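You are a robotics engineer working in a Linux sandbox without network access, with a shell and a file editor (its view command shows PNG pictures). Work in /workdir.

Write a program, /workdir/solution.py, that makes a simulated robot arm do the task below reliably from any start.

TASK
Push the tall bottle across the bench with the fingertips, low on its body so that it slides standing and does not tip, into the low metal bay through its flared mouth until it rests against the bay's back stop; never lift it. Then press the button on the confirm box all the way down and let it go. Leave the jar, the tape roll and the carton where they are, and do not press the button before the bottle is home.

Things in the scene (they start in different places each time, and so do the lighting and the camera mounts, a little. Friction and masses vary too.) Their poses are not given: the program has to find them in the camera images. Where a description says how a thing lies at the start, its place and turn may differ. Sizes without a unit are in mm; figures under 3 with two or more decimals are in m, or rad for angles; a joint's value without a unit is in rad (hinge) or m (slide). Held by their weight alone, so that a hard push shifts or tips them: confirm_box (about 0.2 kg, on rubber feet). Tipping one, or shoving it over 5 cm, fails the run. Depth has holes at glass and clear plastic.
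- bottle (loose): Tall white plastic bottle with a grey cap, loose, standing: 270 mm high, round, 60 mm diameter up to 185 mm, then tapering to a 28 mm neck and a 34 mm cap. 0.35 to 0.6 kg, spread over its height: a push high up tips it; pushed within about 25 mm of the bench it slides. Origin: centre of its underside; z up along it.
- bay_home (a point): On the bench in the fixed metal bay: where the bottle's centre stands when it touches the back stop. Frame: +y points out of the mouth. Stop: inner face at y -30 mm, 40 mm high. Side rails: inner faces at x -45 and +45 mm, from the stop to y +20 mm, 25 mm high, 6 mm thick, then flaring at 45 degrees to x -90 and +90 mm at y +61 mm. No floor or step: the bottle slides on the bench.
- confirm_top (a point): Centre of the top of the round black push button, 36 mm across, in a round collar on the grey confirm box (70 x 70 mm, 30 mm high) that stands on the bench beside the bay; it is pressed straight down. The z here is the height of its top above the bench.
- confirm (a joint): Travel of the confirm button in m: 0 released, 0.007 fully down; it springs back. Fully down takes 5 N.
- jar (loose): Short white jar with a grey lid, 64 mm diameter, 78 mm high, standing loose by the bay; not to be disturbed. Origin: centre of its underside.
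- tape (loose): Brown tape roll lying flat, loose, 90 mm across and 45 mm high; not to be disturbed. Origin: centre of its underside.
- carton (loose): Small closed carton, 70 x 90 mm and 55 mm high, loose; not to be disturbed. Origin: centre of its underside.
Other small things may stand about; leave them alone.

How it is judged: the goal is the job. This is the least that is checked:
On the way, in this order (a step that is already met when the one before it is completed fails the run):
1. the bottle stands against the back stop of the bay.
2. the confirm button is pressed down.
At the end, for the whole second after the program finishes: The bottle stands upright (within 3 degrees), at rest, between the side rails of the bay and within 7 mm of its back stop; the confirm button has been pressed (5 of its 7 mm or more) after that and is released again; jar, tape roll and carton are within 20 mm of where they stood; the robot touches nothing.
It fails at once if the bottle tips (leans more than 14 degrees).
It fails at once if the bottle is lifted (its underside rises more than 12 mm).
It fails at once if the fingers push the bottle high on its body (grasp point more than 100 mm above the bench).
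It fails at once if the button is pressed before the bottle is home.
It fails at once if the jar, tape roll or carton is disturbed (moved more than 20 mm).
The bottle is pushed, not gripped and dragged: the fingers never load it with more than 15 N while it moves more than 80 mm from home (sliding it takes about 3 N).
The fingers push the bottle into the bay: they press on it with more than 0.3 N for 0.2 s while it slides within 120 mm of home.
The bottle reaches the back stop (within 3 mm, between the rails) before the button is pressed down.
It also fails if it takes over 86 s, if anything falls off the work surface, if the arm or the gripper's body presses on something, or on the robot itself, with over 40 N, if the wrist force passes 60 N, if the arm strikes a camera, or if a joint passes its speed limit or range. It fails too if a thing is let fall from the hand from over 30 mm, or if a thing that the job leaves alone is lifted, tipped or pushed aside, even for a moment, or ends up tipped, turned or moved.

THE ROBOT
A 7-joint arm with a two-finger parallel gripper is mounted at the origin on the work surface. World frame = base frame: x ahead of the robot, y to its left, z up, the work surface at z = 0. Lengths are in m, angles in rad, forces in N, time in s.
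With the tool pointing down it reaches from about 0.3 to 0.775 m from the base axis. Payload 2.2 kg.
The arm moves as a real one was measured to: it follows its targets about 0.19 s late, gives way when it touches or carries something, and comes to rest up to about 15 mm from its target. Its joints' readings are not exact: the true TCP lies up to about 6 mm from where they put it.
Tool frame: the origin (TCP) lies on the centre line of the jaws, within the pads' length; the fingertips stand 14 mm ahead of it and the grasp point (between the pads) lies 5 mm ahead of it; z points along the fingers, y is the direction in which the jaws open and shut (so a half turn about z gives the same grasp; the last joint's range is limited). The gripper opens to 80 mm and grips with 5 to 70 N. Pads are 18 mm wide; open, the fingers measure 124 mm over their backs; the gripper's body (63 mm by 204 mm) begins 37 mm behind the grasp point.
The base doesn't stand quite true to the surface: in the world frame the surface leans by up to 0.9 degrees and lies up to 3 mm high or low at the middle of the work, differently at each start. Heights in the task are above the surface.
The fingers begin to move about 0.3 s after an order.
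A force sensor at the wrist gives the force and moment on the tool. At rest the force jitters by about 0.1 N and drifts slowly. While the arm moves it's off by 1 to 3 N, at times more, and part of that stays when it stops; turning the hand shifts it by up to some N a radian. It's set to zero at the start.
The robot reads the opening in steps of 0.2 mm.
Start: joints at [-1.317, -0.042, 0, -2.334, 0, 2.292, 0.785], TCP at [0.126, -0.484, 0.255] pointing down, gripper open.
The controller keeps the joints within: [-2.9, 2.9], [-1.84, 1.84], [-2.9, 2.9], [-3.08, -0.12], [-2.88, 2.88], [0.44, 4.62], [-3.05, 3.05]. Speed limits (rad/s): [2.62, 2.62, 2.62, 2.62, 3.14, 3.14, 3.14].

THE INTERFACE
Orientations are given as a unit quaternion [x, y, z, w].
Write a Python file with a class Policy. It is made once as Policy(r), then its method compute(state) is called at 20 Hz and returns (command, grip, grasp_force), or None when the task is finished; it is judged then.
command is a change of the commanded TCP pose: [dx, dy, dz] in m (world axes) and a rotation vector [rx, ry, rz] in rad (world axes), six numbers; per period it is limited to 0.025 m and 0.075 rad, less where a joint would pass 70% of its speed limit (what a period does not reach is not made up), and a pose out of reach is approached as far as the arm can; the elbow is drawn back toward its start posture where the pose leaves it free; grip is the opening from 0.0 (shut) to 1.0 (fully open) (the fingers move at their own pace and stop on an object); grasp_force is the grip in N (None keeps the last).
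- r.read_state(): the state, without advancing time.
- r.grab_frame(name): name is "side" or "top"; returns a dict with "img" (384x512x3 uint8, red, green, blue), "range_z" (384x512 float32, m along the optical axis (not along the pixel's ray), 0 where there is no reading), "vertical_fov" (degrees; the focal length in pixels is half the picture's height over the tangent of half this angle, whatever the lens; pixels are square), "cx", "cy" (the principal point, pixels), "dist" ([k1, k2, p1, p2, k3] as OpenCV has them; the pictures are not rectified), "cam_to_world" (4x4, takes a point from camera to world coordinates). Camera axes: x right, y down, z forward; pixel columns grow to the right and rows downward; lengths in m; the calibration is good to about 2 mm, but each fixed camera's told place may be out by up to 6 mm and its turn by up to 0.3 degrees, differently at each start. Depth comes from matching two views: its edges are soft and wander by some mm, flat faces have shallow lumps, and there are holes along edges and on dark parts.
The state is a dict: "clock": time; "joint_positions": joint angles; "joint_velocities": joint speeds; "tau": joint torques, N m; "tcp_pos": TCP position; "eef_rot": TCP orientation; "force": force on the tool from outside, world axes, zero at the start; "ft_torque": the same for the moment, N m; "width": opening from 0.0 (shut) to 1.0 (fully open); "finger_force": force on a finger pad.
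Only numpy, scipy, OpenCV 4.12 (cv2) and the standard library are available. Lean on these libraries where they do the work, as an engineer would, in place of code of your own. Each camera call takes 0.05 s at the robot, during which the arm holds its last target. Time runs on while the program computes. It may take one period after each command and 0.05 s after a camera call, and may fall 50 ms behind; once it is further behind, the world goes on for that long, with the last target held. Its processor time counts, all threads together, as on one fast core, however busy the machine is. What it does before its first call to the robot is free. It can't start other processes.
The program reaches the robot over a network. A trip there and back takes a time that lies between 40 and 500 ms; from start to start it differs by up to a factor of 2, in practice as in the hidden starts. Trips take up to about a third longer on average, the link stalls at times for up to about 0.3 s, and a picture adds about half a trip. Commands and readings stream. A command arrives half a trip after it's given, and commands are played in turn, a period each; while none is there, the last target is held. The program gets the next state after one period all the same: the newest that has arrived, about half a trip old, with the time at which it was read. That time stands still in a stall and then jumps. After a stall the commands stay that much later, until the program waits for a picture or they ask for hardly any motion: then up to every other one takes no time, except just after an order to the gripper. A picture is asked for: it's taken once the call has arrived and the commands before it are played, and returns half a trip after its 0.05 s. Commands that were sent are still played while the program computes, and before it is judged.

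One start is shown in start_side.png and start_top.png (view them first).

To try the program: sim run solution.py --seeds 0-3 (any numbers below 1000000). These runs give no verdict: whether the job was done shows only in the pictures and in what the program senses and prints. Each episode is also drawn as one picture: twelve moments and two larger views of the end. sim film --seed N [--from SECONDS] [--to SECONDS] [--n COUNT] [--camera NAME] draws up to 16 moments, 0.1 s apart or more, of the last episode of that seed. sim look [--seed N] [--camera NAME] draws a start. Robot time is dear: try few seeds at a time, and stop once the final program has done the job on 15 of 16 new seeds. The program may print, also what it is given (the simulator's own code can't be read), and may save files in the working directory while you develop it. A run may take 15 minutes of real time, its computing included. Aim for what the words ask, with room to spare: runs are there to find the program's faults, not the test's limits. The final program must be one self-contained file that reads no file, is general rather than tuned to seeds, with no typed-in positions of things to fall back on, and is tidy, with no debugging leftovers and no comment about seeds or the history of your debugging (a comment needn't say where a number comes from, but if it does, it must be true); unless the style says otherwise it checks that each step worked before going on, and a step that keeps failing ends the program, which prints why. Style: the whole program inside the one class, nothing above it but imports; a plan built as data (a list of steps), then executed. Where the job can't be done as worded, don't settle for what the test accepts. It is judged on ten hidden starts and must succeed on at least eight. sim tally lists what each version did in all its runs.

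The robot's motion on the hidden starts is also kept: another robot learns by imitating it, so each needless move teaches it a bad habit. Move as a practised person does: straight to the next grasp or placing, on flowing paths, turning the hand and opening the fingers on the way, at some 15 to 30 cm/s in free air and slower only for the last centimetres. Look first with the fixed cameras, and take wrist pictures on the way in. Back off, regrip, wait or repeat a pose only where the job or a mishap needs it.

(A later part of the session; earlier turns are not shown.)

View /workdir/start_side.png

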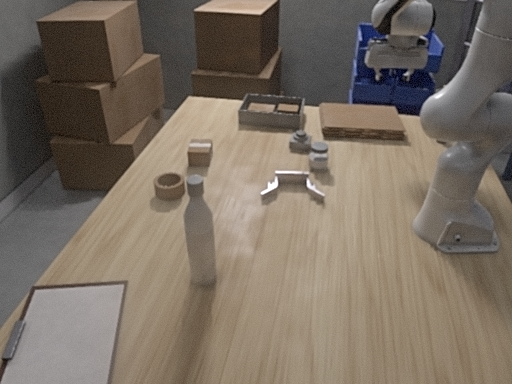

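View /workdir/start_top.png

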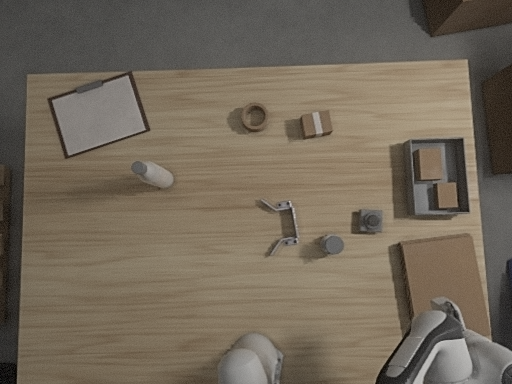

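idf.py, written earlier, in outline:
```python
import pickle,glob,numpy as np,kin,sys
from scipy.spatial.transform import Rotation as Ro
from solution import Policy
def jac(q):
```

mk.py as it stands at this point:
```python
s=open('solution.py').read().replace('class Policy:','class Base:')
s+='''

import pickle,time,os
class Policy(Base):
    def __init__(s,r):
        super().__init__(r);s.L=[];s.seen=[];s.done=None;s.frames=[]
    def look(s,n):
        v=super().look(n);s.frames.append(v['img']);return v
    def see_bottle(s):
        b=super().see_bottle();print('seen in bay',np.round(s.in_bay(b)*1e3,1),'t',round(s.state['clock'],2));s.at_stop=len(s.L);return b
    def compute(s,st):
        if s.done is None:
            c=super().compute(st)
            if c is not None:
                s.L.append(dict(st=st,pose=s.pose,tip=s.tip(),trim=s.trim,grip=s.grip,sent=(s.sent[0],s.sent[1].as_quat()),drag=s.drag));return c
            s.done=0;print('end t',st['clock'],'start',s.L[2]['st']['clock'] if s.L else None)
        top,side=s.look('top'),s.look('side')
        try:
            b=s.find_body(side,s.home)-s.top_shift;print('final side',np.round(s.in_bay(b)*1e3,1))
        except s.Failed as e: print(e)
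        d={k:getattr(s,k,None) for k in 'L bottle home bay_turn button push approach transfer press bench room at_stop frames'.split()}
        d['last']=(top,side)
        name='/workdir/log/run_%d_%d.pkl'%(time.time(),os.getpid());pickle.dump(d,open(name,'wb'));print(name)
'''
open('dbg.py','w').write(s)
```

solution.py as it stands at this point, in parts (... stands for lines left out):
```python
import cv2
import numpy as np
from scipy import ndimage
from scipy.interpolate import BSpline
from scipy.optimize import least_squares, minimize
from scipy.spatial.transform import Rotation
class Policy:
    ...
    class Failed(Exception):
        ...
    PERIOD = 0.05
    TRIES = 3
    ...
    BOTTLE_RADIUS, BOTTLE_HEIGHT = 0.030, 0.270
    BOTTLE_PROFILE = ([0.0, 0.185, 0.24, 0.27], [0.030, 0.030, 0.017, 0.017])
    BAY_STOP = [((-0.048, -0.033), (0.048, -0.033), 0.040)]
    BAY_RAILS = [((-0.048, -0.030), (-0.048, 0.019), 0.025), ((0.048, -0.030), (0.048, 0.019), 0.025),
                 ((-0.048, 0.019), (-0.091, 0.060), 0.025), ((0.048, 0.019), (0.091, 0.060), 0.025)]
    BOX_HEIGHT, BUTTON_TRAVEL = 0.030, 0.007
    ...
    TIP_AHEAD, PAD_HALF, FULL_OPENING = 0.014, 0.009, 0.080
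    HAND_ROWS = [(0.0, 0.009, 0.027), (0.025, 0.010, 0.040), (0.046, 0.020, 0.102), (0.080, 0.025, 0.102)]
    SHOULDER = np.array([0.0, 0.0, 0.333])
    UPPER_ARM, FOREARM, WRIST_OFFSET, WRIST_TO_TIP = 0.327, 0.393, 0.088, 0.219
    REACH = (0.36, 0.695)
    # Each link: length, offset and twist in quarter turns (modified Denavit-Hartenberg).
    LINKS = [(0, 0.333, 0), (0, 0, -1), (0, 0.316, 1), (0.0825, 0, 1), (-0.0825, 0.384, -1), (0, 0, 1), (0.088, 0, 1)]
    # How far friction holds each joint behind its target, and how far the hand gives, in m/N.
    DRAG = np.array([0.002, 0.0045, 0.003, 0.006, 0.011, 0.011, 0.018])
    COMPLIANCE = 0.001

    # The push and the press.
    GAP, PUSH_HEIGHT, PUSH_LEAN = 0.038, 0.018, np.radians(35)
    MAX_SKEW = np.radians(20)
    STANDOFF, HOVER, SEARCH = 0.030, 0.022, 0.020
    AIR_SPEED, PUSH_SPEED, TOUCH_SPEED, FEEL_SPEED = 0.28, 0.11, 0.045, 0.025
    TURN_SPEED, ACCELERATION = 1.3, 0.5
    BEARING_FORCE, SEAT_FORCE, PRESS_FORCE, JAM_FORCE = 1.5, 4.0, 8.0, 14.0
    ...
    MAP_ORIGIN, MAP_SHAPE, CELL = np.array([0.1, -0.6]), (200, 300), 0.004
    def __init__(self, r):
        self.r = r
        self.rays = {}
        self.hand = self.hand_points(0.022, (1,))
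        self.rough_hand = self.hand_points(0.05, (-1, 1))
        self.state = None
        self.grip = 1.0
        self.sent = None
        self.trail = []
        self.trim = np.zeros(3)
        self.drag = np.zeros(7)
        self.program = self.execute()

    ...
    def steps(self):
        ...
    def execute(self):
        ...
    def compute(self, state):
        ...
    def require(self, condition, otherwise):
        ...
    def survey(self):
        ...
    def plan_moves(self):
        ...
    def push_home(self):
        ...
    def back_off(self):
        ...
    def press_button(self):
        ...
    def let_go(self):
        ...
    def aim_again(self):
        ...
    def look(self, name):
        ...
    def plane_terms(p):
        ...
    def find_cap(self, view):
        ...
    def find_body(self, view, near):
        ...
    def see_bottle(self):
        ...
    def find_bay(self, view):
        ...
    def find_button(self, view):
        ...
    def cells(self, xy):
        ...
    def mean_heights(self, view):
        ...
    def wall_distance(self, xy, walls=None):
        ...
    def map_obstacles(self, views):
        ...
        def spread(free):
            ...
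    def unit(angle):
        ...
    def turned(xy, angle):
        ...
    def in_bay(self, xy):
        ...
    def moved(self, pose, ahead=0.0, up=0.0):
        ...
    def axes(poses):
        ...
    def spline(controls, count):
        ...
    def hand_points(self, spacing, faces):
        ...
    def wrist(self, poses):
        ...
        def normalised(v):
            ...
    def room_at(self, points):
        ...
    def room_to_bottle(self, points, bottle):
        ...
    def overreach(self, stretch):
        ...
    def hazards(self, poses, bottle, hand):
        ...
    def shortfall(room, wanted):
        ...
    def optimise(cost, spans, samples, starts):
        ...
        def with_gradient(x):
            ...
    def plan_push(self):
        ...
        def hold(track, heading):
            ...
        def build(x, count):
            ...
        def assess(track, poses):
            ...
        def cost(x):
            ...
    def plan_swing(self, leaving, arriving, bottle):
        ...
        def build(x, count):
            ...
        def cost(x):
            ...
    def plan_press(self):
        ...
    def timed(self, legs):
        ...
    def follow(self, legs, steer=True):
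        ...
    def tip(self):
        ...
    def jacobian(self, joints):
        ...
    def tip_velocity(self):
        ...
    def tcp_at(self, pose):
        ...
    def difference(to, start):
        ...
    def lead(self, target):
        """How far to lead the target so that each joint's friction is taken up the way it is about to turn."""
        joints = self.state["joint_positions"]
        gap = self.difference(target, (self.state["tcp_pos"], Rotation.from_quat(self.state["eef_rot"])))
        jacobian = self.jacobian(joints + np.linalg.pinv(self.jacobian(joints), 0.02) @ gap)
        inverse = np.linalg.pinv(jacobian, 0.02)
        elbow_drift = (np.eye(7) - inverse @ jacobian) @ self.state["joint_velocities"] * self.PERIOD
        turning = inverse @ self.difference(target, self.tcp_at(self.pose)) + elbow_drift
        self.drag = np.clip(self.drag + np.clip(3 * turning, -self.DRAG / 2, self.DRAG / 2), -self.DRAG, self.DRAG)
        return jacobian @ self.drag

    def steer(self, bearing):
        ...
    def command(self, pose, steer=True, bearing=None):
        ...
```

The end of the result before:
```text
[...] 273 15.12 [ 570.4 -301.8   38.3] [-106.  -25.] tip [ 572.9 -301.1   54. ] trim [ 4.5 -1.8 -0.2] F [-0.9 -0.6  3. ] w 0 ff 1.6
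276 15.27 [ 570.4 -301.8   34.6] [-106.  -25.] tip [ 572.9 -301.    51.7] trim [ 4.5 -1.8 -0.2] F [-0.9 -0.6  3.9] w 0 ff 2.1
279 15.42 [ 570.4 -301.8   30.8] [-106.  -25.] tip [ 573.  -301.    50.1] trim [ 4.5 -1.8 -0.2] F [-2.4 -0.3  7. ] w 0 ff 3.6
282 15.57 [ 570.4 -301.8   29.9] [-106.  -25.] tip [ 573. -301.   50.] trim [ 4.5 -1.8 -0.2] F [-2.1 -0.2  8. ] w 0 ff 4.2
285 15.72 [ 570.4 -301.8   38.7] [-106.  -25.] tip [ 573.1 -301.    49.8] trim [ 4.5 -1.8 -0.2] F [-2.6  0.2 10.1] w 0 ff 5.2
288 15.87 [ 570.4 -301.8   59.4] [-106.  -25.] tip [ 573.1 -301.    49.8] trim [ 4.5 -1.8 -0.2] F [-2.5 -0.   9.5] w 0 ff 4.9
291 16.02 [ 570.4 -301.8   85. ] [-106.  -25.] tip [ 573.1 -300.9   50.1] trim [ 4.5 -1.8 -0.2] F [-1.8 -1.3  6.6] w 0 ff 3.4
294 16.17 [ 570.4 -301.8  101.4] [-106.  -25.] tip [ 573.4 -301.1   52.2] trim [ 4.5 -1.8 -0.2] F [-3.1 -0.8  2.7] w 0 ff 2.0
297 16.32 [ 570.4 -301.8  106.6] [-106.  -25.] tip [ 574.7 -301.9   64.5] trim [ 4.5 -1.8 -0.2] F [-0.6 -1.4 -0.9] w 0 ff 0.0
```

```bash
cd /workdir; cat > idf2.py <<'E'
import pickle,glob,numpy as np,kin,sys
from scipy.spatial.transform import Rotation as Ro
from scipy.ndimage import gaussian_filter1d as gf
from solution import Policy
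from idf import jac
np.set_printoptions(suppress=True,linewidth=220,precision=4)
def load():
    out=[]
    L,F=pickle.load(open('log/probe.pkl','rb'))
    out.append(('probe',[l[0] for l in L],np.array([l[1] for l in L]),Ro.from_quat([l[2] for l in L]),list(range(10,140))+list(range(160,350))))
    for f in sorted(glob.glob('log/run*'))[1:]:
        d=pickle.load(open(f,'rb'));L=d['L']
        out.append((f,[l['st'] for l in L],np.array([l['sent'][0] for l in L]),Ro.from_quat([l['sent'][1] for l in L]),[i for i in range(12,len(L)-1) if L[i]['st']['finger_force']<1 and not -2<i-d['at_stop']<12]))
    return out
W=np.array([1,1,1,.25,.25,.25])
def rows(S,P,Q,rng,d):
    A=[];b=[];V=np.array([s['joint_velocities'] for s in S]);Ac=np.gradient(gf(V,1,axis=0),axis=0)/.05;ix=[]
    for i in rng:
        st=S[i];qd=V[i];J=jac(st['joint_positions']);k=int(np.floor(i-d));f=i-d-k
        if min(abs(qd[[1,3]]))<.012: continue
        Ri=Ro.from_quat(st['eef_rot']).inv()
        p=P[k]*(1-f)+P[k+1]*f;r=(Q[k]*Ri).as_rotvec()*(1-f)+f*(Q[k+1]*Ri).as_rotvec()
        A.append(W[:,None]*np.c_[J*qd,J*np.tanh(qd/.01),J*Ac[i],J[:,1:6]]);b.append(W*np.r_[p-st['tcp_pos'],r]);ix.append(i)
    return np.vstack(A),np.concatenate(b),ix
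if __name__=='__main__':
  for name,S,P,Q,rng in load():
    for part in ([i for i in rng if i<150],[i for i in rng if i>=150]):
      o=[]
      for d in np.arange(2,9,.5):
        A,b,ix=rows(S,P,Q,part,d);c=np.linalg.solve(A.T@A+1e-4*np.eye(A.shape[1]),A.T@b);o.append(((A@c-b).std(),d,c,(A@c-b).reshape(-1,6).std(0)))
      s,d,c,r=min(o,key=lambda o:o[0]);print(name,d,r*1e3,'\n lag',c[:7],'\n fric',c[7:14],'\n acc',c[14:21],'bias',c[21:])
  d=pickle.load(open(sorted(glob.glob('log/run*'))[-1],'rb'))
  for i,l in enumerate(d['L'][:160]):
    if i>75 and i%2==0:print(i,l['st']['joint_velocities'].round(2),(d['L'][i-5]['drag']*1e3).round(1),round(l['st']['tcp_pos'][2]*1e3,1),round(d['L'][i-7]['sent'][0][2]*1e3,1),l['st']['tau'].round(1))
E
python3 idf2.py
```

```text
probe 2.5 [1.1213 1.3343 1.2493 1.1385 0.7135 0.9337] 
 lag [0.2151 0.2238 0.2039 0.2186 0.2101 0.2235 0.2595] 
 fric [-0.0129 -0.0164  0.0004  0.0011  0.01    0.0025  0.0066] 
 acc [ 0.0188  0.0234  0.022   0.0222 -0.0041  0.0122  0.014 ] bias [ 0.0231  0.0167  0.0208 -0.0141 -0.0242]
probe 8.5 [2.5606 2.3378 2.1878 2.0707 2.1049 1.4153] 
 lag [-0.0123 -0.0637 -0.093  -0.0636 -0.0787 -0.0692 -0.0945] 
 fric [-0.0003  0.0129  0.0005  0.0115  0.0148  0.0151  0.0188] 
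 acc [ 0.007  -0.001   0.0027 -0.0054 -0.0077  0.0002 -0.0077] bias [-0.0127  0.003  -0.0092 -0.0038 -0.0039]
log/run_1799215998_6868.pkl 5.5 [1.6823 1.4184 1.5167 1.678  1.6569 1.4725] 
 lag [0.1213 0.1629 0.0732 0.1518 0.0969 0.0764 0.071 ] 
 fric [-0.002   0.0144  0.003   0.0144  0.017   0.0149  0.0195] 
 acc [ 0.004   0.0134  0.0062  0.0038 -0.0047 -0.0046  0.0004] bias [-0.0067 -0.0041 -0.     -0.0094 -0.0088]
log/run_1799215998_6868.pkl 7.0 [1.8873 1.1789 1.2022 1.3719 1.1351 1.4897] 
 lag [ 0.0193  0.0269  0.0181 -0.017   0.0348  0.0664  0.0454] 
 fric [ 0.004   0.008  -0.0009  0.0048  0.012   0.0169  0.0118] 
 acc [ 0.0039  0.0058 -0.0043  0.0009 -0.0094  0.0021  0.0015] bias [ 0.0023  0.0076  0.013   0.0031 -0.0029]
76 [ 0.09  0.39 -0.52  0.19 -0.47  0.79 -0.4 ] [  2.    4.5  -3.    6.  -11.   11.  -18. ] 107.0 98.6 [  0.1 -32.6   4.6  16.9  -0.7   1.4  -0.3]
78 [ 0.08  0.41 -0.49  0.21 -0.38  0.69 -0.33] [  2.    4.5  -3.    6.  -11.   11.  -18. ] 89.0 79.5 [  1.1 -33.9   5.4  16.4  -0.6   1.5  -0.2]
80 [ 0.11  0.41 -0.45  0.21 -0.27  0.55 -0.22] [  2.    4.5  -3.    6.  -11.   11.  -18. ] 70.9 61.3 [  1.9 -35.7   6.   16.   -0.6   1.6  -0.3]
82 [ 0.15  0.35 -0.4   0.18 -0.17  0.41 -0.12] [  2.    4.5  -3.    6.  -11.   11.  -18. ] 53.9 46.0 [  2.  -37.6   6.   16.   -0.6   1.7  -0.2]
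84 [ 0.19  0.25 -0.35  0.11 -0.06  0.28 -0.07] [  2.    4.1  -3.    3.   -9.   11.  -18. ] 39.9 35.1 [  1.5 -39.3   5.5  15.9  -0.5   1.7  -0.3]
86 [ 0.18  0.11 -0.29  0.03  0.    0.18 -0.05] [  2.   -0.4  -3.   -3.    2.   11.  -18. ] 30.6 29.2 [  1.1 -40.3   5.   16.1  -0.1   1.8  -0.3]
88 [ 0.16  0.   -0.24  0.    0.    0.12 -0.03] [  2.   -4.5  -3.   -6.   11.   11.  -18. ] 26.7 28.5 [  0.8 -40.    4.2  15.9   0.8   1.8  -0.3]
90 [ 0.15  0.   -0.23  0.01  0.03  0.12 -0.05] [  2.   -4.5  -3.   -6.   11.   11.  -18. ] 26.0 29.2 [  0.3 -40.1   3.2  15.6   1.    1.8  -0.3]
92 [ 0.14  0.   -0.23  0.01  0.06  0.12 -0.08] [  2.   -4.5  -3.   -6.   11.   11.  -18. ] 25.3 29.0 [  0.2 -40.7   2.8  15.6   1.    1.7  -0.3]
94 [ 0.13 -0.   -0.23  0.    0.07  0.12 -0.09] [  2.   -4.5  -3.   -6.   11.   11.  -18. ] 24.6 29.9 [  0.3 -41.2   2.5  15.5   1.    1.7  -0.3]
96 [ 0.12 -0.01 -0.22 -0.    0.06  0.16 -0.09] [  2.   -4.5  -3.   -6.   11.   11.  -18. ] 24.1 30.4 [ -0.4 -41.1   1.2  14.7   0.9   1.4  -0.2]
98 [ 0.1  -0.01 -0.24 -0.    0.04  0.14 -0.08] [  2.   -4.5  -3.   -6.   11.   11.  -18. ] 24.1 30.2 [ -1.3 -40.9   0.1  13.8   1.    1.4  -0.3]
100 [ 0.07 -0.03 -0.25 -0.05  0.03  0.16 -0.07] [  2.   -4.5  -3.   -6.   11.   11.  -18. ] 24.0 30.2 [ -1.5 -41.1  -0.5  13.7   0.9   1.4  -0.3]
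102 [ 0.03 -0.05 -0.26 -0.09  0.02  0.17 -0.08] [  2.   -4.5  -3.   -6.   11.   11.  -18. ] 23.9 30.3 [ -1.2 -41.   -0.7  13.7   0.9   1.4  -0.3]
104 [ 0.01 -0.06 -0.25 -0.11  0.01  0.18 -0.07] [  2.   -4.5  -3.   -6.   11.   11.  -18. ] 23.9 30.9 [ -0.7 -41.   -0.7  13.8   0.9   1.4  -0.3]
106 [-0.   -0.06 -0.24 -0.12  0.01  0.17 -0.07] [  2.   -4.5  -3.   -6.   11.   11.  -18. ] 23.9 31.3 [ -0.3 -41.   -0.8  13.8   1.    1.4  -0.2]
108 [ 0.   -0.05 -0.23 -0.11  0.01  0.16 -0.05] [  2.   -4.5  -3.   -6.   11.   11.  -18. ] 23.9 31.7 [ -0.2 -40.8  -1.   13.9   1.    1.5  -0.3]
110 [ 0.   -0.04 -0.22 -0.1   0.02  0.14 -0.05] [  2.   -4.5  -3.   -6.   11.   11.  -18. ] 23.8 31.7 [ -0.3 -40.7  -1.4  13.9   1.    1.5  -0.3]
112 [-0.   -0.03 -0.21 -0.08  0.04  0.12 -0.05] [  2.   -4.5  -3.   -6.   11.   11.  -18. ] 23.8 31.7 [ -0.5 -40.6  -1.8  13.9   1.    1.5  -0.3]
114 [ 0.   -0.01 -0.21 -0.06  0.06  0.1  -0.05] [  0.8  -2.2  -3.   -6.   11.   11.  -18. ] 23.7 31.6 [ -0.8 -40.3  -2.3  13.8   1.    1.5  -0.3]
116 [-0.    0.   -0.21 -0.03  0.08  0.08 -0.06] [ -1.2   2.3  -3.   -3.4  11.   11.  -18. ] 23.5 30.5 [ -1.3 -40.   -2.7  13.7   1.1   1.4  -0.3]
118 [-0.    0.   -0.21 -0.01  0.11  0.07 -0.06] [ -2.    4.5  -3.    2.6  11.   11.  -18. ] 23.7 29.1 [ -1.5 -40.   -2.9  14.2   1.    1.6  -0.2]
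120 [-0.    0.   -0.2  -0.    0.13  0.06 -0.06] [ -2.    4.5  -3.    6.   11.   11.  -18. ] 24.6 29.7 [ -1.8 -40.   -3.   14.7   1.    1.5  -0.3]
122 [-0.02 -0.   -0.17 -0.    0.15  0.04 -0.07] [ -2.    4.5  -3.    6.   11.   11.  -18. ] 25.6 30.8 [ -2.  -39.8  -3.4  15.    1.    1.5  -0.3]
124 [-0.05  0.   -0.15  0.    0.17  0.02 -0.07] [ -2.    4.5  -3.    6.   11.   11.  -18. ] 26.4 30.9 [ -2.1 -39.7  -3.8  15.4   1.    1.5  -0.3]
126 [-0.07 -0.   -0.13  0.01  0.18  0.   -0.07] [ -2.    4.5  -3.    6.   11.   11.  -18. ] 27.3 30.7 [ -2.1 -39.1  -4.   15.7   1.1   1.5  -0.3]
128 [-0.08  0.   -0.12  0.03  0.18 -0.   -0.07] [ -2.    4.5  -3.    6.   11.   11.  -18. ] 28.5 30.0 [ -2.  -38.5  -4.2  15.7   1.    1.5  -0.3]
130 [-0.09  0.01 -0.11  0.04  0.17 -0.   -0.08] [ -2.    4.5  -3.    6.   11.   11.  -18. ] 29.8 29.4 [ -2.  -38.1  -4.4  15.7   1.    1.5  -0.3]
132 [-0.09  0.04 -0.11  0.06  0.15  0.   -0.08] [ -2.    4.5  -3.    6.   11.   11.  -18. ] 30.5 28.9 [ -2.  -38.2  -4.5  15.7   1.    1.6  -0.3]
134 [-0.09  0.06 -0.11  0.06  0.12  0.02 -0.09] [ -2.    4.5  -3.    6.   11.   11.  -18. ] 30.5 28.5 [ -2.  -38.4  -4.8  15.7   1.    1.6  -0.3]
136 [-0.09  0.06 -0.11  0.06  0.1   0.04 -0.09] [ -2.    4.5  -3.    6.   11.   11.  -18. ] 30.2 28.0 [ -2.  -38.4  -5.1  15.6   1.    1.6  -0.3]
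138 [-0.09  0.05 -0.11  0.06  0.1   0.03 -0.09] [ -2.    4.5  -3.    6.   11.   11.  -18. ] 30.2 27.7 [ -2.2 -38.3  -5.4  15.6   1.    1.6  -0.3]
140 [-0.1   0.05 -0.1   0.06  0.11  0.03 -0.09] [ -2.    4.5  -3.    6.   11.   11.  -18. ] 30.1 27.3 [ -2.3 -38.4  -5.6  15.6   1.1   1.6  -0.2]
142 [-0.11  0.05 -0.09  0.06  0.13  0.   -0.08] [ -2.    4.5  -3.    6.   11.   10.2 -18. ] 30.0 27.0 [ -2.3 -38.4  -5.9  15.7   1.1   1.6  -0.3]
144 [-0.11  0.06 -0.09  0.07  0.16 -0.   -0.07] [ -2.    4.5  -3.    6.   11.    1.6 -18. ] 29.9 26.8 [ -2.5 -38.3  -6.3  15.5   1.1   1.1  -0.3]
146 [-0.11  0.06 -0.1   0.07  0.19 -0.   -0.06] [ -2.    4.5  -3.    6.   11.   -9.4 -18. ] 29.7 26.6 [ -2.7 -38.1  -6.5  15.3   1.1   0.5  -0.3]
148 [-0.12  0.06 -0.08  0.08  0.23 -0.01 -0.05] [ -2.    4.5  -3.    6.   11.  -11.  -18. ] 29.6 26.5 [ -2.6 -37.9  -6.6  15.3   1.2   0.   -0.3]
150 [-0.14  0.06 -0.05  0.11  0.26 -0.09 -0.03] [ -2.    4.5  -3.    6.   11.  -11.  -18. ] 29.6 26.2 [ -2.2 -38.1  -6.4  15.4   1.1   0.1  -0.2]
152 [-0.12  0.06 -0.02  0.11  0.21 -0.1  -0.02] [ -2.    4.5  -3.    6.   11.  -11.  -18. ] 29.5 26.1 [ -1.4 -38.3  -5.9  15.4   1.    0.2  -0.3]
154 [-0.07  0.04 -0.01  0.09  0.15 -0.08 -0.01] [ -0.3   4.5  -3.    6.   11.  -11.  -18. ] 29.5 26.0 [ -1.  -38.4  -5.8  15.4   1.    0.3  -0.3]
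156 [-0.02  0.03 -0.01  0.06  0.13 -0.08 -0.  ] [ -2.    4.5  -3.    6.   11.  -11.  -18. ] 29.5 26.1 [ -2.  -38.4  -6.6  15.4   1.    0.2  -0.3]
158 [-0.    0.03 -0.02  0.05  0.11 -0.06  0.  ] [ -2.    4.5  -3.    6.   11.  -11.  -17.7] 29.5 26.1 [ -2.5 -38.5  -7.   15.4   1.1   0.1  -0.2]
```

```bash
cd /workdir; cat > idf3.py <<'E'
from idf2 import *
import cv2
ims=[]
for name,S,P,Q,rng in load()[-int(sys.argv[1]):]:
    V=np.array([s['joint_velocities'] for s in S]);E=[];d=7
    for i in range(len(S)):
        st=S[i];J=jac(st['joint_positions']);k=max(i-d,0)
        F=st['force']
        E.append(np.linalg.pinv(J)@np.r_[P[k]-st['tcp_pos'],(Q[k]*Ro.from_quat(st['eef_rot']).inv()).as_rotvec()])
    E=np.array(E);row=[]
    for j in(0,1,3,4,5):
        im=np.full((300,400,3),255,'u1');cv2.line(im,(200,0),(200,300),(0,0,0))
        for y in range(-3,4):cv2.line(im,(0,150-y*40),(400,150-y*40),(200,200,200) if y else (0,0,0))
        for i in rng: cv2.circle(im,(int(200+V[i,j]*600),int(150-E[i,j]*4000)),2,(255,0,0) if i<150 else (0,0,255),-1)
        cv2.putText(im,'j%d'%(j+1),(5,20),0,.7,(0,0,0));row.append(im)
    ims.append(np.hstack(row))
cv2.imwrite('z.png',np.vstack(ims))
E
python3 idf3.py 2
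```

View /workdir/z.png

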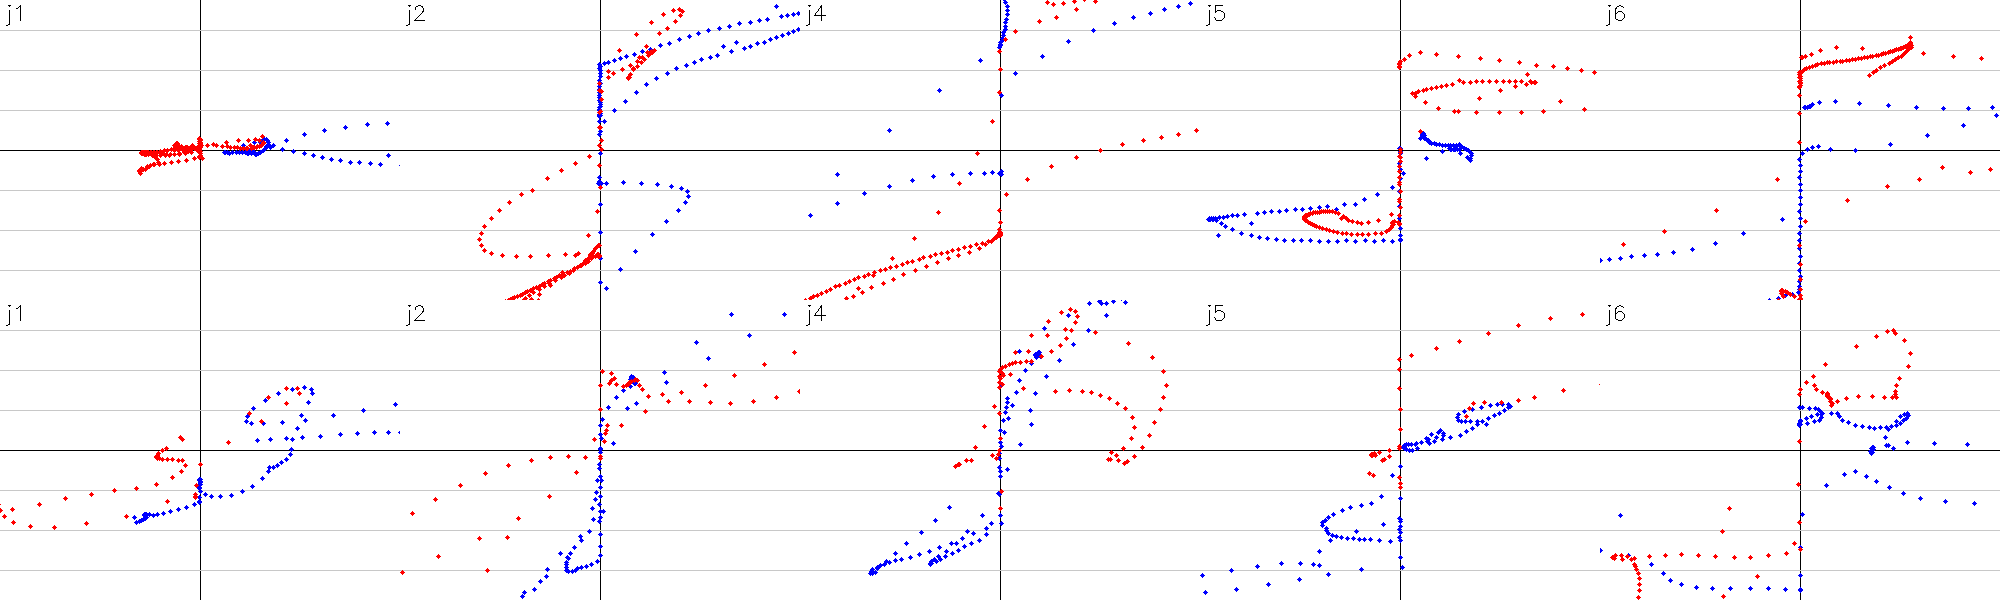

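```bash
cd /workdir; cat > idf4.py <<'E'
from idf2 import *
from scipy.optimize import least_squares
KQ=np.array([40,30,50,25,35,25,10.]);DQ=np.array([4,6,5,5,3,2,1.])
def prep(S,P,Q,rng):
    V=np.array([s['joint_velocities'] for s in S]);Ac=np.gradient(gf(V,1,axis=0),axis=0)/.05
    ix=np.array([i for i in rng if min(abs(V[i,[1,3]]))>.012 and i>10])
    J=np.array([jac(S[i]['joint_positions']) for i in ix])
    Ri=Ro.from_quat([S[i]['eef_rot'] for i in ix]).inv();X=np.array([S[i]['tcp_pos'] for i in ix])
    E=np.array([np.c_[P[np.maximum(ix-k,0)]-X,(Q[np.maximum(ix-k,0)]*Ri).as_rotvec()] for k in range(14)])
    return J,V[ix],Ac[ix],E,ix
segs=[]
for name,S,P,Q,rng in load():
    for part in ([i for i in rng if i<150],[i for i in rng if i>=150]): segs.append(prep(S,P,Q,part))
def res(x,split=False):
    f=x[:7];kx=np.r_[[x[7]*100]*3,[x[8]*10]*3];dx=np.r_[[x[9]*10]*3,[x[10]]*3];m=x[11:14];out=[]
    for n,(J,V,A,E,ix) in enumerate(segs):
        d=x[16+n];k=int(d);e=E[k]*(1-d+k)+E[k+1]*(d-k)
        Jt=J.transpose(0,2,1);K=np.diag(KQ)+Jt*kx@J;D=np.diag(DQ)+Jt*dx@J;M=np.diag(m[0]*np.array([1,1,.7,.5,.1,.1,.05]))+Jt*np.r_[[m[1]]*3,[m[2]*.01]*3]@J
        t=f*np.tanh(V/.01)+(D@V[...,None]+M@A[...,None])[...,0]+np.r_[0,x[14],0,x[15],0,0,0]
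        out.append((((J@np.linalg.solve(K,t[...,None]))[...,0]-e)*W))
    return out if split else np.concatenate(out).ravel()
x0=np.r_[[.8]*7,5,1.5,3.7,2,.5,2,1,0,0,[5.3]*len(segs)]
r=least_squares(res,x0,loss='soft_l1',f_scale=.001,bounds=(np.r_[[0]*14,-5,-5,[0]*len(segs)],np.r_[[50]*16,[12]*len(segs)]))
print(r.x[:7],r.x[7:16],r.x[16:],sep='\n')
for o in res(r.x,True):print(len(o),o.mean(0)*1e3,o.std(0)*1e3)
E
python3 idf4.py
```

```text
[0.4918 0.6424 0.6292 0.492  0.784  0.8052 0.3863]
[ 2.5623  2.0333  1.3584  2.0034  0.4338  1.1531  0.     -0.7937  0.3426]
[5.1761 5.1085 5.7477 5.5225]
78 [ 0.5276 -0.6977 -1.8381  0.5066  0.0318  0.1811] [1.3138 1.1082 0.9485 0.456  0.732  0.7141]
150 [ 0.4007 -0.6048 -1.0343  0.4289 -1.3875 -1.2879] [1.2761 0.8429 1.592  1.3108 1.2415 1.3782]
100 [ 1.4433 -0.0919  1.3035  1.154  -0.7706 -0.8571] [2.0665 2.3641 1.5268 1.9256 1.65   1.6077]
56 [-0.5835 -0.118   0.4638  0.3659  1.1549 -0.8963] [1.9535 1.7994 2.0744 0.7678 1.3356 1.2301]
```

```bash
cd /workdir; python3 - <<'E'
s=open('solution.py').read()
def rep(a,b):
    global s
    assert s.count(a)==1,a
    s=s.replace(a,b)
def between(a,b,new):
    global s
    i=s.index(a);j=s.index(b,i) if b else len(s);s=s[:i]+new+s[j:]
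between("    # How far friction holds","    # The push and","""    # How it follows its targets: springs and dampers at the joints and at the hand, and joint friction.
    JOINT_STIFFNESS, HAND_STIFFNESS = np.diag([40, 30, 50, 25, 35, 25, 10]), np.repeat([280, 19], 3)
    JOINT_DAMPING, HAND_DAMPING = np.diag([4, 6, 5, 5, 3, 2, 1]), np.repeat([14, 2], 3)
    FRICTION = np.array([0.45, 0.6, 0.55, 0.47, 0.7, 0.75, 0.35])
    LAG, COMPLIANCE = 0.12, 0.0012

""")
rep("self.drag = np.zeros(7)","self.sense = np.zeros(7)")
rep('''        """How far to lead the target so that each joint's friction is taken up the way it is about to turn."""''',
'''        """How far to lead the target so that friction is taken up and all joints lag alike."""''')
between("        self.drag = np.clip","    def steer",'''        self.sense = np.clip(self.sense + np.clip(turning / 0.001, -0.4, 0.4), -1, 1)
        speeds = turning / self.PERIOD
        stiffness = self.JOINT_STIFFNESS + jacobian.T * self.HAND_STIFFNESS @ jacobian
        damping = self.JOINT_DAMPING + jacobian.T * self.HAND_DAMPING @ jacobian
        return jacobian @ (np.linalg.solve(stiffness, self.FRICTION * self.sense + damping @ speeds) - self.LAG * speeds)

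''')
open('solution.py','w').write(s)
s=open('mk.py').read()
rep("s.drag","s.sense")
open('mk.py','w').write(s)
E
cat > plot.py <<'E'
import sys,pickle,numpy as np,cv2,kin,glob
from solution import Policy
from scipy.spatial.transform import Rotation as Ro
np.set_printoptions(suppress=True,linewidth=220,precision=1)
rows=[]
for f in sorted(glob.glob('log/run*'))[-int(sys.argv[1]):]:
    d=pickle.load(open(f,'rb'));L=d['L'];p=Policy(None);p.room=d['room']
    tip=np.array([l['tip'] for l in L]);F=np.array([l['st']['force'] for l in L]);ff=np.array([l['st']['finger_force'] for l in L]);trim=np.array([l['trim'] for l in L])
    Rm=Ro.from_quat([l['st']['eef_rot'] for l in L]).as_matrix().transpose(0,2,1);q=np.array([l['st']['joint_positions'] for l in L])
    n=d['at_stop'] or len(L)-1;c=np.argmax(ff>.3);push=d['push']
    lat=[]
    for t in tip:
        k=min(np.linalg.norm(push[:,:2]-t[:2],axis=1).argmin(),len(push)-2);u=push[k+1,:2]-push[k,:2];u/=np.linalg.norm(u);lat.append(u[0]*(t[1]-push[k,1])-u[1]*(t[0]-push[k,0]))
    lat=np.array(lat);hand=tip[:,None]+p.hand_points(.01,(-1,1))@Rm
    room=p.room_at(hand).min(1);inw=-p.unit(d['bay_turn']+np.pi/2)
    far=lambda b,r:[(min(p.room_to_bottle(hand[i],b).min()*1e3,999),kin.bclear(q[i],b)[0]) for i in r]
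    a=np.array(far(d['bottle'],range(0,max(c-20,1))));b=np.array(far(d['home'],range(min(n+22,len(L)-1),len(L))))
    lean=np.degrees(np.arccos(-Rm[c:n,2,2]));roll=np.degrees(Rm[c:n,1,2])
    pr=np.flatnonzero((ff>.4)&(np.arange(len(L))>n+30))
    print(f[-9:],'contact+%.0f stop+%.0f'%((tip[c]-push[0,:3])[:2]@p.unit(push[0,3])*1e3,(tip[n-1]-push[-1,:3])[:2]@inw*1e3),'z',np.array([tip[c,2],tip[c-20:n+15,2].min(),tip[c:n,2].max()])*1e3,'rise %.1f'%((tip[c:n,2]-np.minimum.accumulate(tip[c:n,2])).max()*1e3),'lat %.0f'%(abs(lat[c:n]).max()*1e3),'ff %.1f'%ff[c:n-15].max(),'lean %.0f-%.0f roll %.1f'%(lean.min(),lean.max(),abs(roll).max()),'room %.0f'%(room[:n+40].min()*1e3),'bottle app',a.min(0),'tr',b.min(0),
      'btn',((tip[pr[0]]-d['press'][:3])*1e3,round((tip[pr[0],2]-tip[pr,2].min())*1e3,1),round(F[pr,2].max(),1)) if len(pr) else None,'q7 %.1f..%.1f q4 %.2f q6 %.2f'%(q[:,6].min(),q[:,6].max(),q[:,3].max(),q[:,5].min()))
    im=np.full((300,1000,3),255,'u1')
    for y in range(0,300,25):cv2.line(im,(0,y),(1000,y),(220,220,220))
    cv2.line(im,(0,200),(1000,200),(0,0,0));i0=max(c-30,0);x=lambda i:(i-i0)*6
    for i in(c,n):cv2.line(im,(x(i),0),(x(i),300),(0,0,0))
    for v,col in((tip[:,2]*5e3,(255,0,0)),(F[:,2]*25,(0,0,255)),(-F[:,:2]@inw*25,(0,160,0)),(lat*5e3,(200,0,200)),(trim[:,2]*5e3,(0,180,220)),(ff*25,(120,120,120))):
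        cv2.polylines(im,[np.c_[x(np.arange(len(L))),200-v].astype(np.int32)],False,col,2)
    cv2.putText(im,f[-9:],(800,20),0,.6,(0,0,0));rows.append(im)
if len(rows)%2:rows.append(rows[0]*0)
cv2.imwrite('z.png',np.vstack([np.hstack(rows[i:i+2]) for i in range(0,len(rows),2)]))
E
python3 mk.py; sim run dbg.py --seeds 0-3; python3 plot.py 4
```

View /workdir/z.png

```text
seed 0: ran (18.11 s, 0.8 s of it while the program computed)
  peaks (forces smoothed over 0.04 s; joint_speed as a share of its limit): {'wrist_N': 10.95, 'joint_speed': 0.28}
  printed:
    seen in bay [-5.7  0.5] t 10.18
    The bottle is home and the button was pressed and released.
    end t 16.2333 start 1.3333
    final side [-5.7 -3.3]
    /workdir/log/run_1799216148_7762.pkl
seed 1: ran (11.05 s, 1.39 s of it while the program computed)
  peaks (forces smoothed over 0.04 s; joint_speed as a share of its limit): {'wrist_N': 38.98, 'joint_speed': 0.62}
  printed:
    Could not push the bottle home: the hand ran into something
    seen in bay [216.4 246.3] t 6.91
    Could not push the bottle home: there is no clear way for the hand
    seen in bay [217.3 246.4] t 8.72
    Could not push the bottle home: there is no clear way for the hand
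    Giving up after 3 tries to push the bottle home.
    end t 8.725 start 1.2083
    the side camera does not see the bottle
    /workdir/log/run_1799216140_7764.pkl
seed 2: ran (20.17 s, 0.74 s of it while the program computed)
  peaks (forces smoothed over 0.04 s; joint_speed as a share of its limit): {'wrist_N': 12.02, 'joint_speed': 0.45}
  printed:
    seen in bay [-3.1  1.9] t 11.72
    The bottle is home and the button was pressed and released.
    end t 18.2417 start 1.3167
    final side [-0.4 -3.6]
    /workdir/log/run_1799216150_7768.pkl
seed 3: ran (16.49 s, 0.67 s of it while the program computed)
  peaks (forces smoothed over 0.04 s; joint_speed as a share of its limit): {'wrist_N': 10.8, 'joint_speed': 0.43}
  printed:
    seen in bay [-3.   2.5] t 8.78
    The bottle is home and the button was pressed and released.
    end t 14.8 start 1.075
    final side [-0.8 -0.2]
    /workdir/log/run_1799216143_7770.pkl
seed 0 drawn, picture: /workdir/pics/film_31_0.png
seed 1 drawn, picture: /workdir/pics/film_31_1.png
seed 2 drawn, picture: /workdir/pics/film_31_2.png
seed 3 drawn, picture: /workdir/pics/film_31_3.png
4 run
_7764.pkl contact+-10 stop+-328 z [  7.7   7.7 119.4] rise 111.7 lat 71 ff 8.8 lean 33-41 roll 7.4 room 100 bottle app [66. 78.] tr [408.4 349. ] btn None q7 0.0..0.8 q4 -0.24 q6 1.32
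_7770.pkl contact+1 stop+4 z [16.6 16.1 17.1] rise 0.9 lat 5 ff 1.0 lean 34-35 roll 0.2 room 18 bottle app [54.9 48. ] tr [43.1 58. ] btn (array([ 0.5, -0.3, -7.5]), np.float64(7.5), np.float64(7.9)) q7 -1.7..0.8 q4 -1.32 q6 1.67
_7762.pkl contact+3 stop+9 z [16.9 16.8 18.1] rise 1.3 lat 4 ff 0.9 lean 34-35 roll 0.4 room 17 bottle app [55.7 55. ] tr [43.6 68. ] btn (array([1.7, 2.8, 0.7]), np.float64(7.8), np.float64(10.2)) q7 -1.4..0.8 q4 -1.67 q6 1.54
_7768.pkl contact+2 stop+11 z [15.2 15.2 16.4] rise 1.2 lat 4 ff 1.1 lean 34-35 roll 0.6 room 12 bottle app [66.2 72. ] tr [28.1 67. ] btn (array([ 0.6,  1.7, -3.4]), np.float64(8.2), np.float64(11.6)) q7 -1.3..0.8 q4 -1.60 q6 1.53
```

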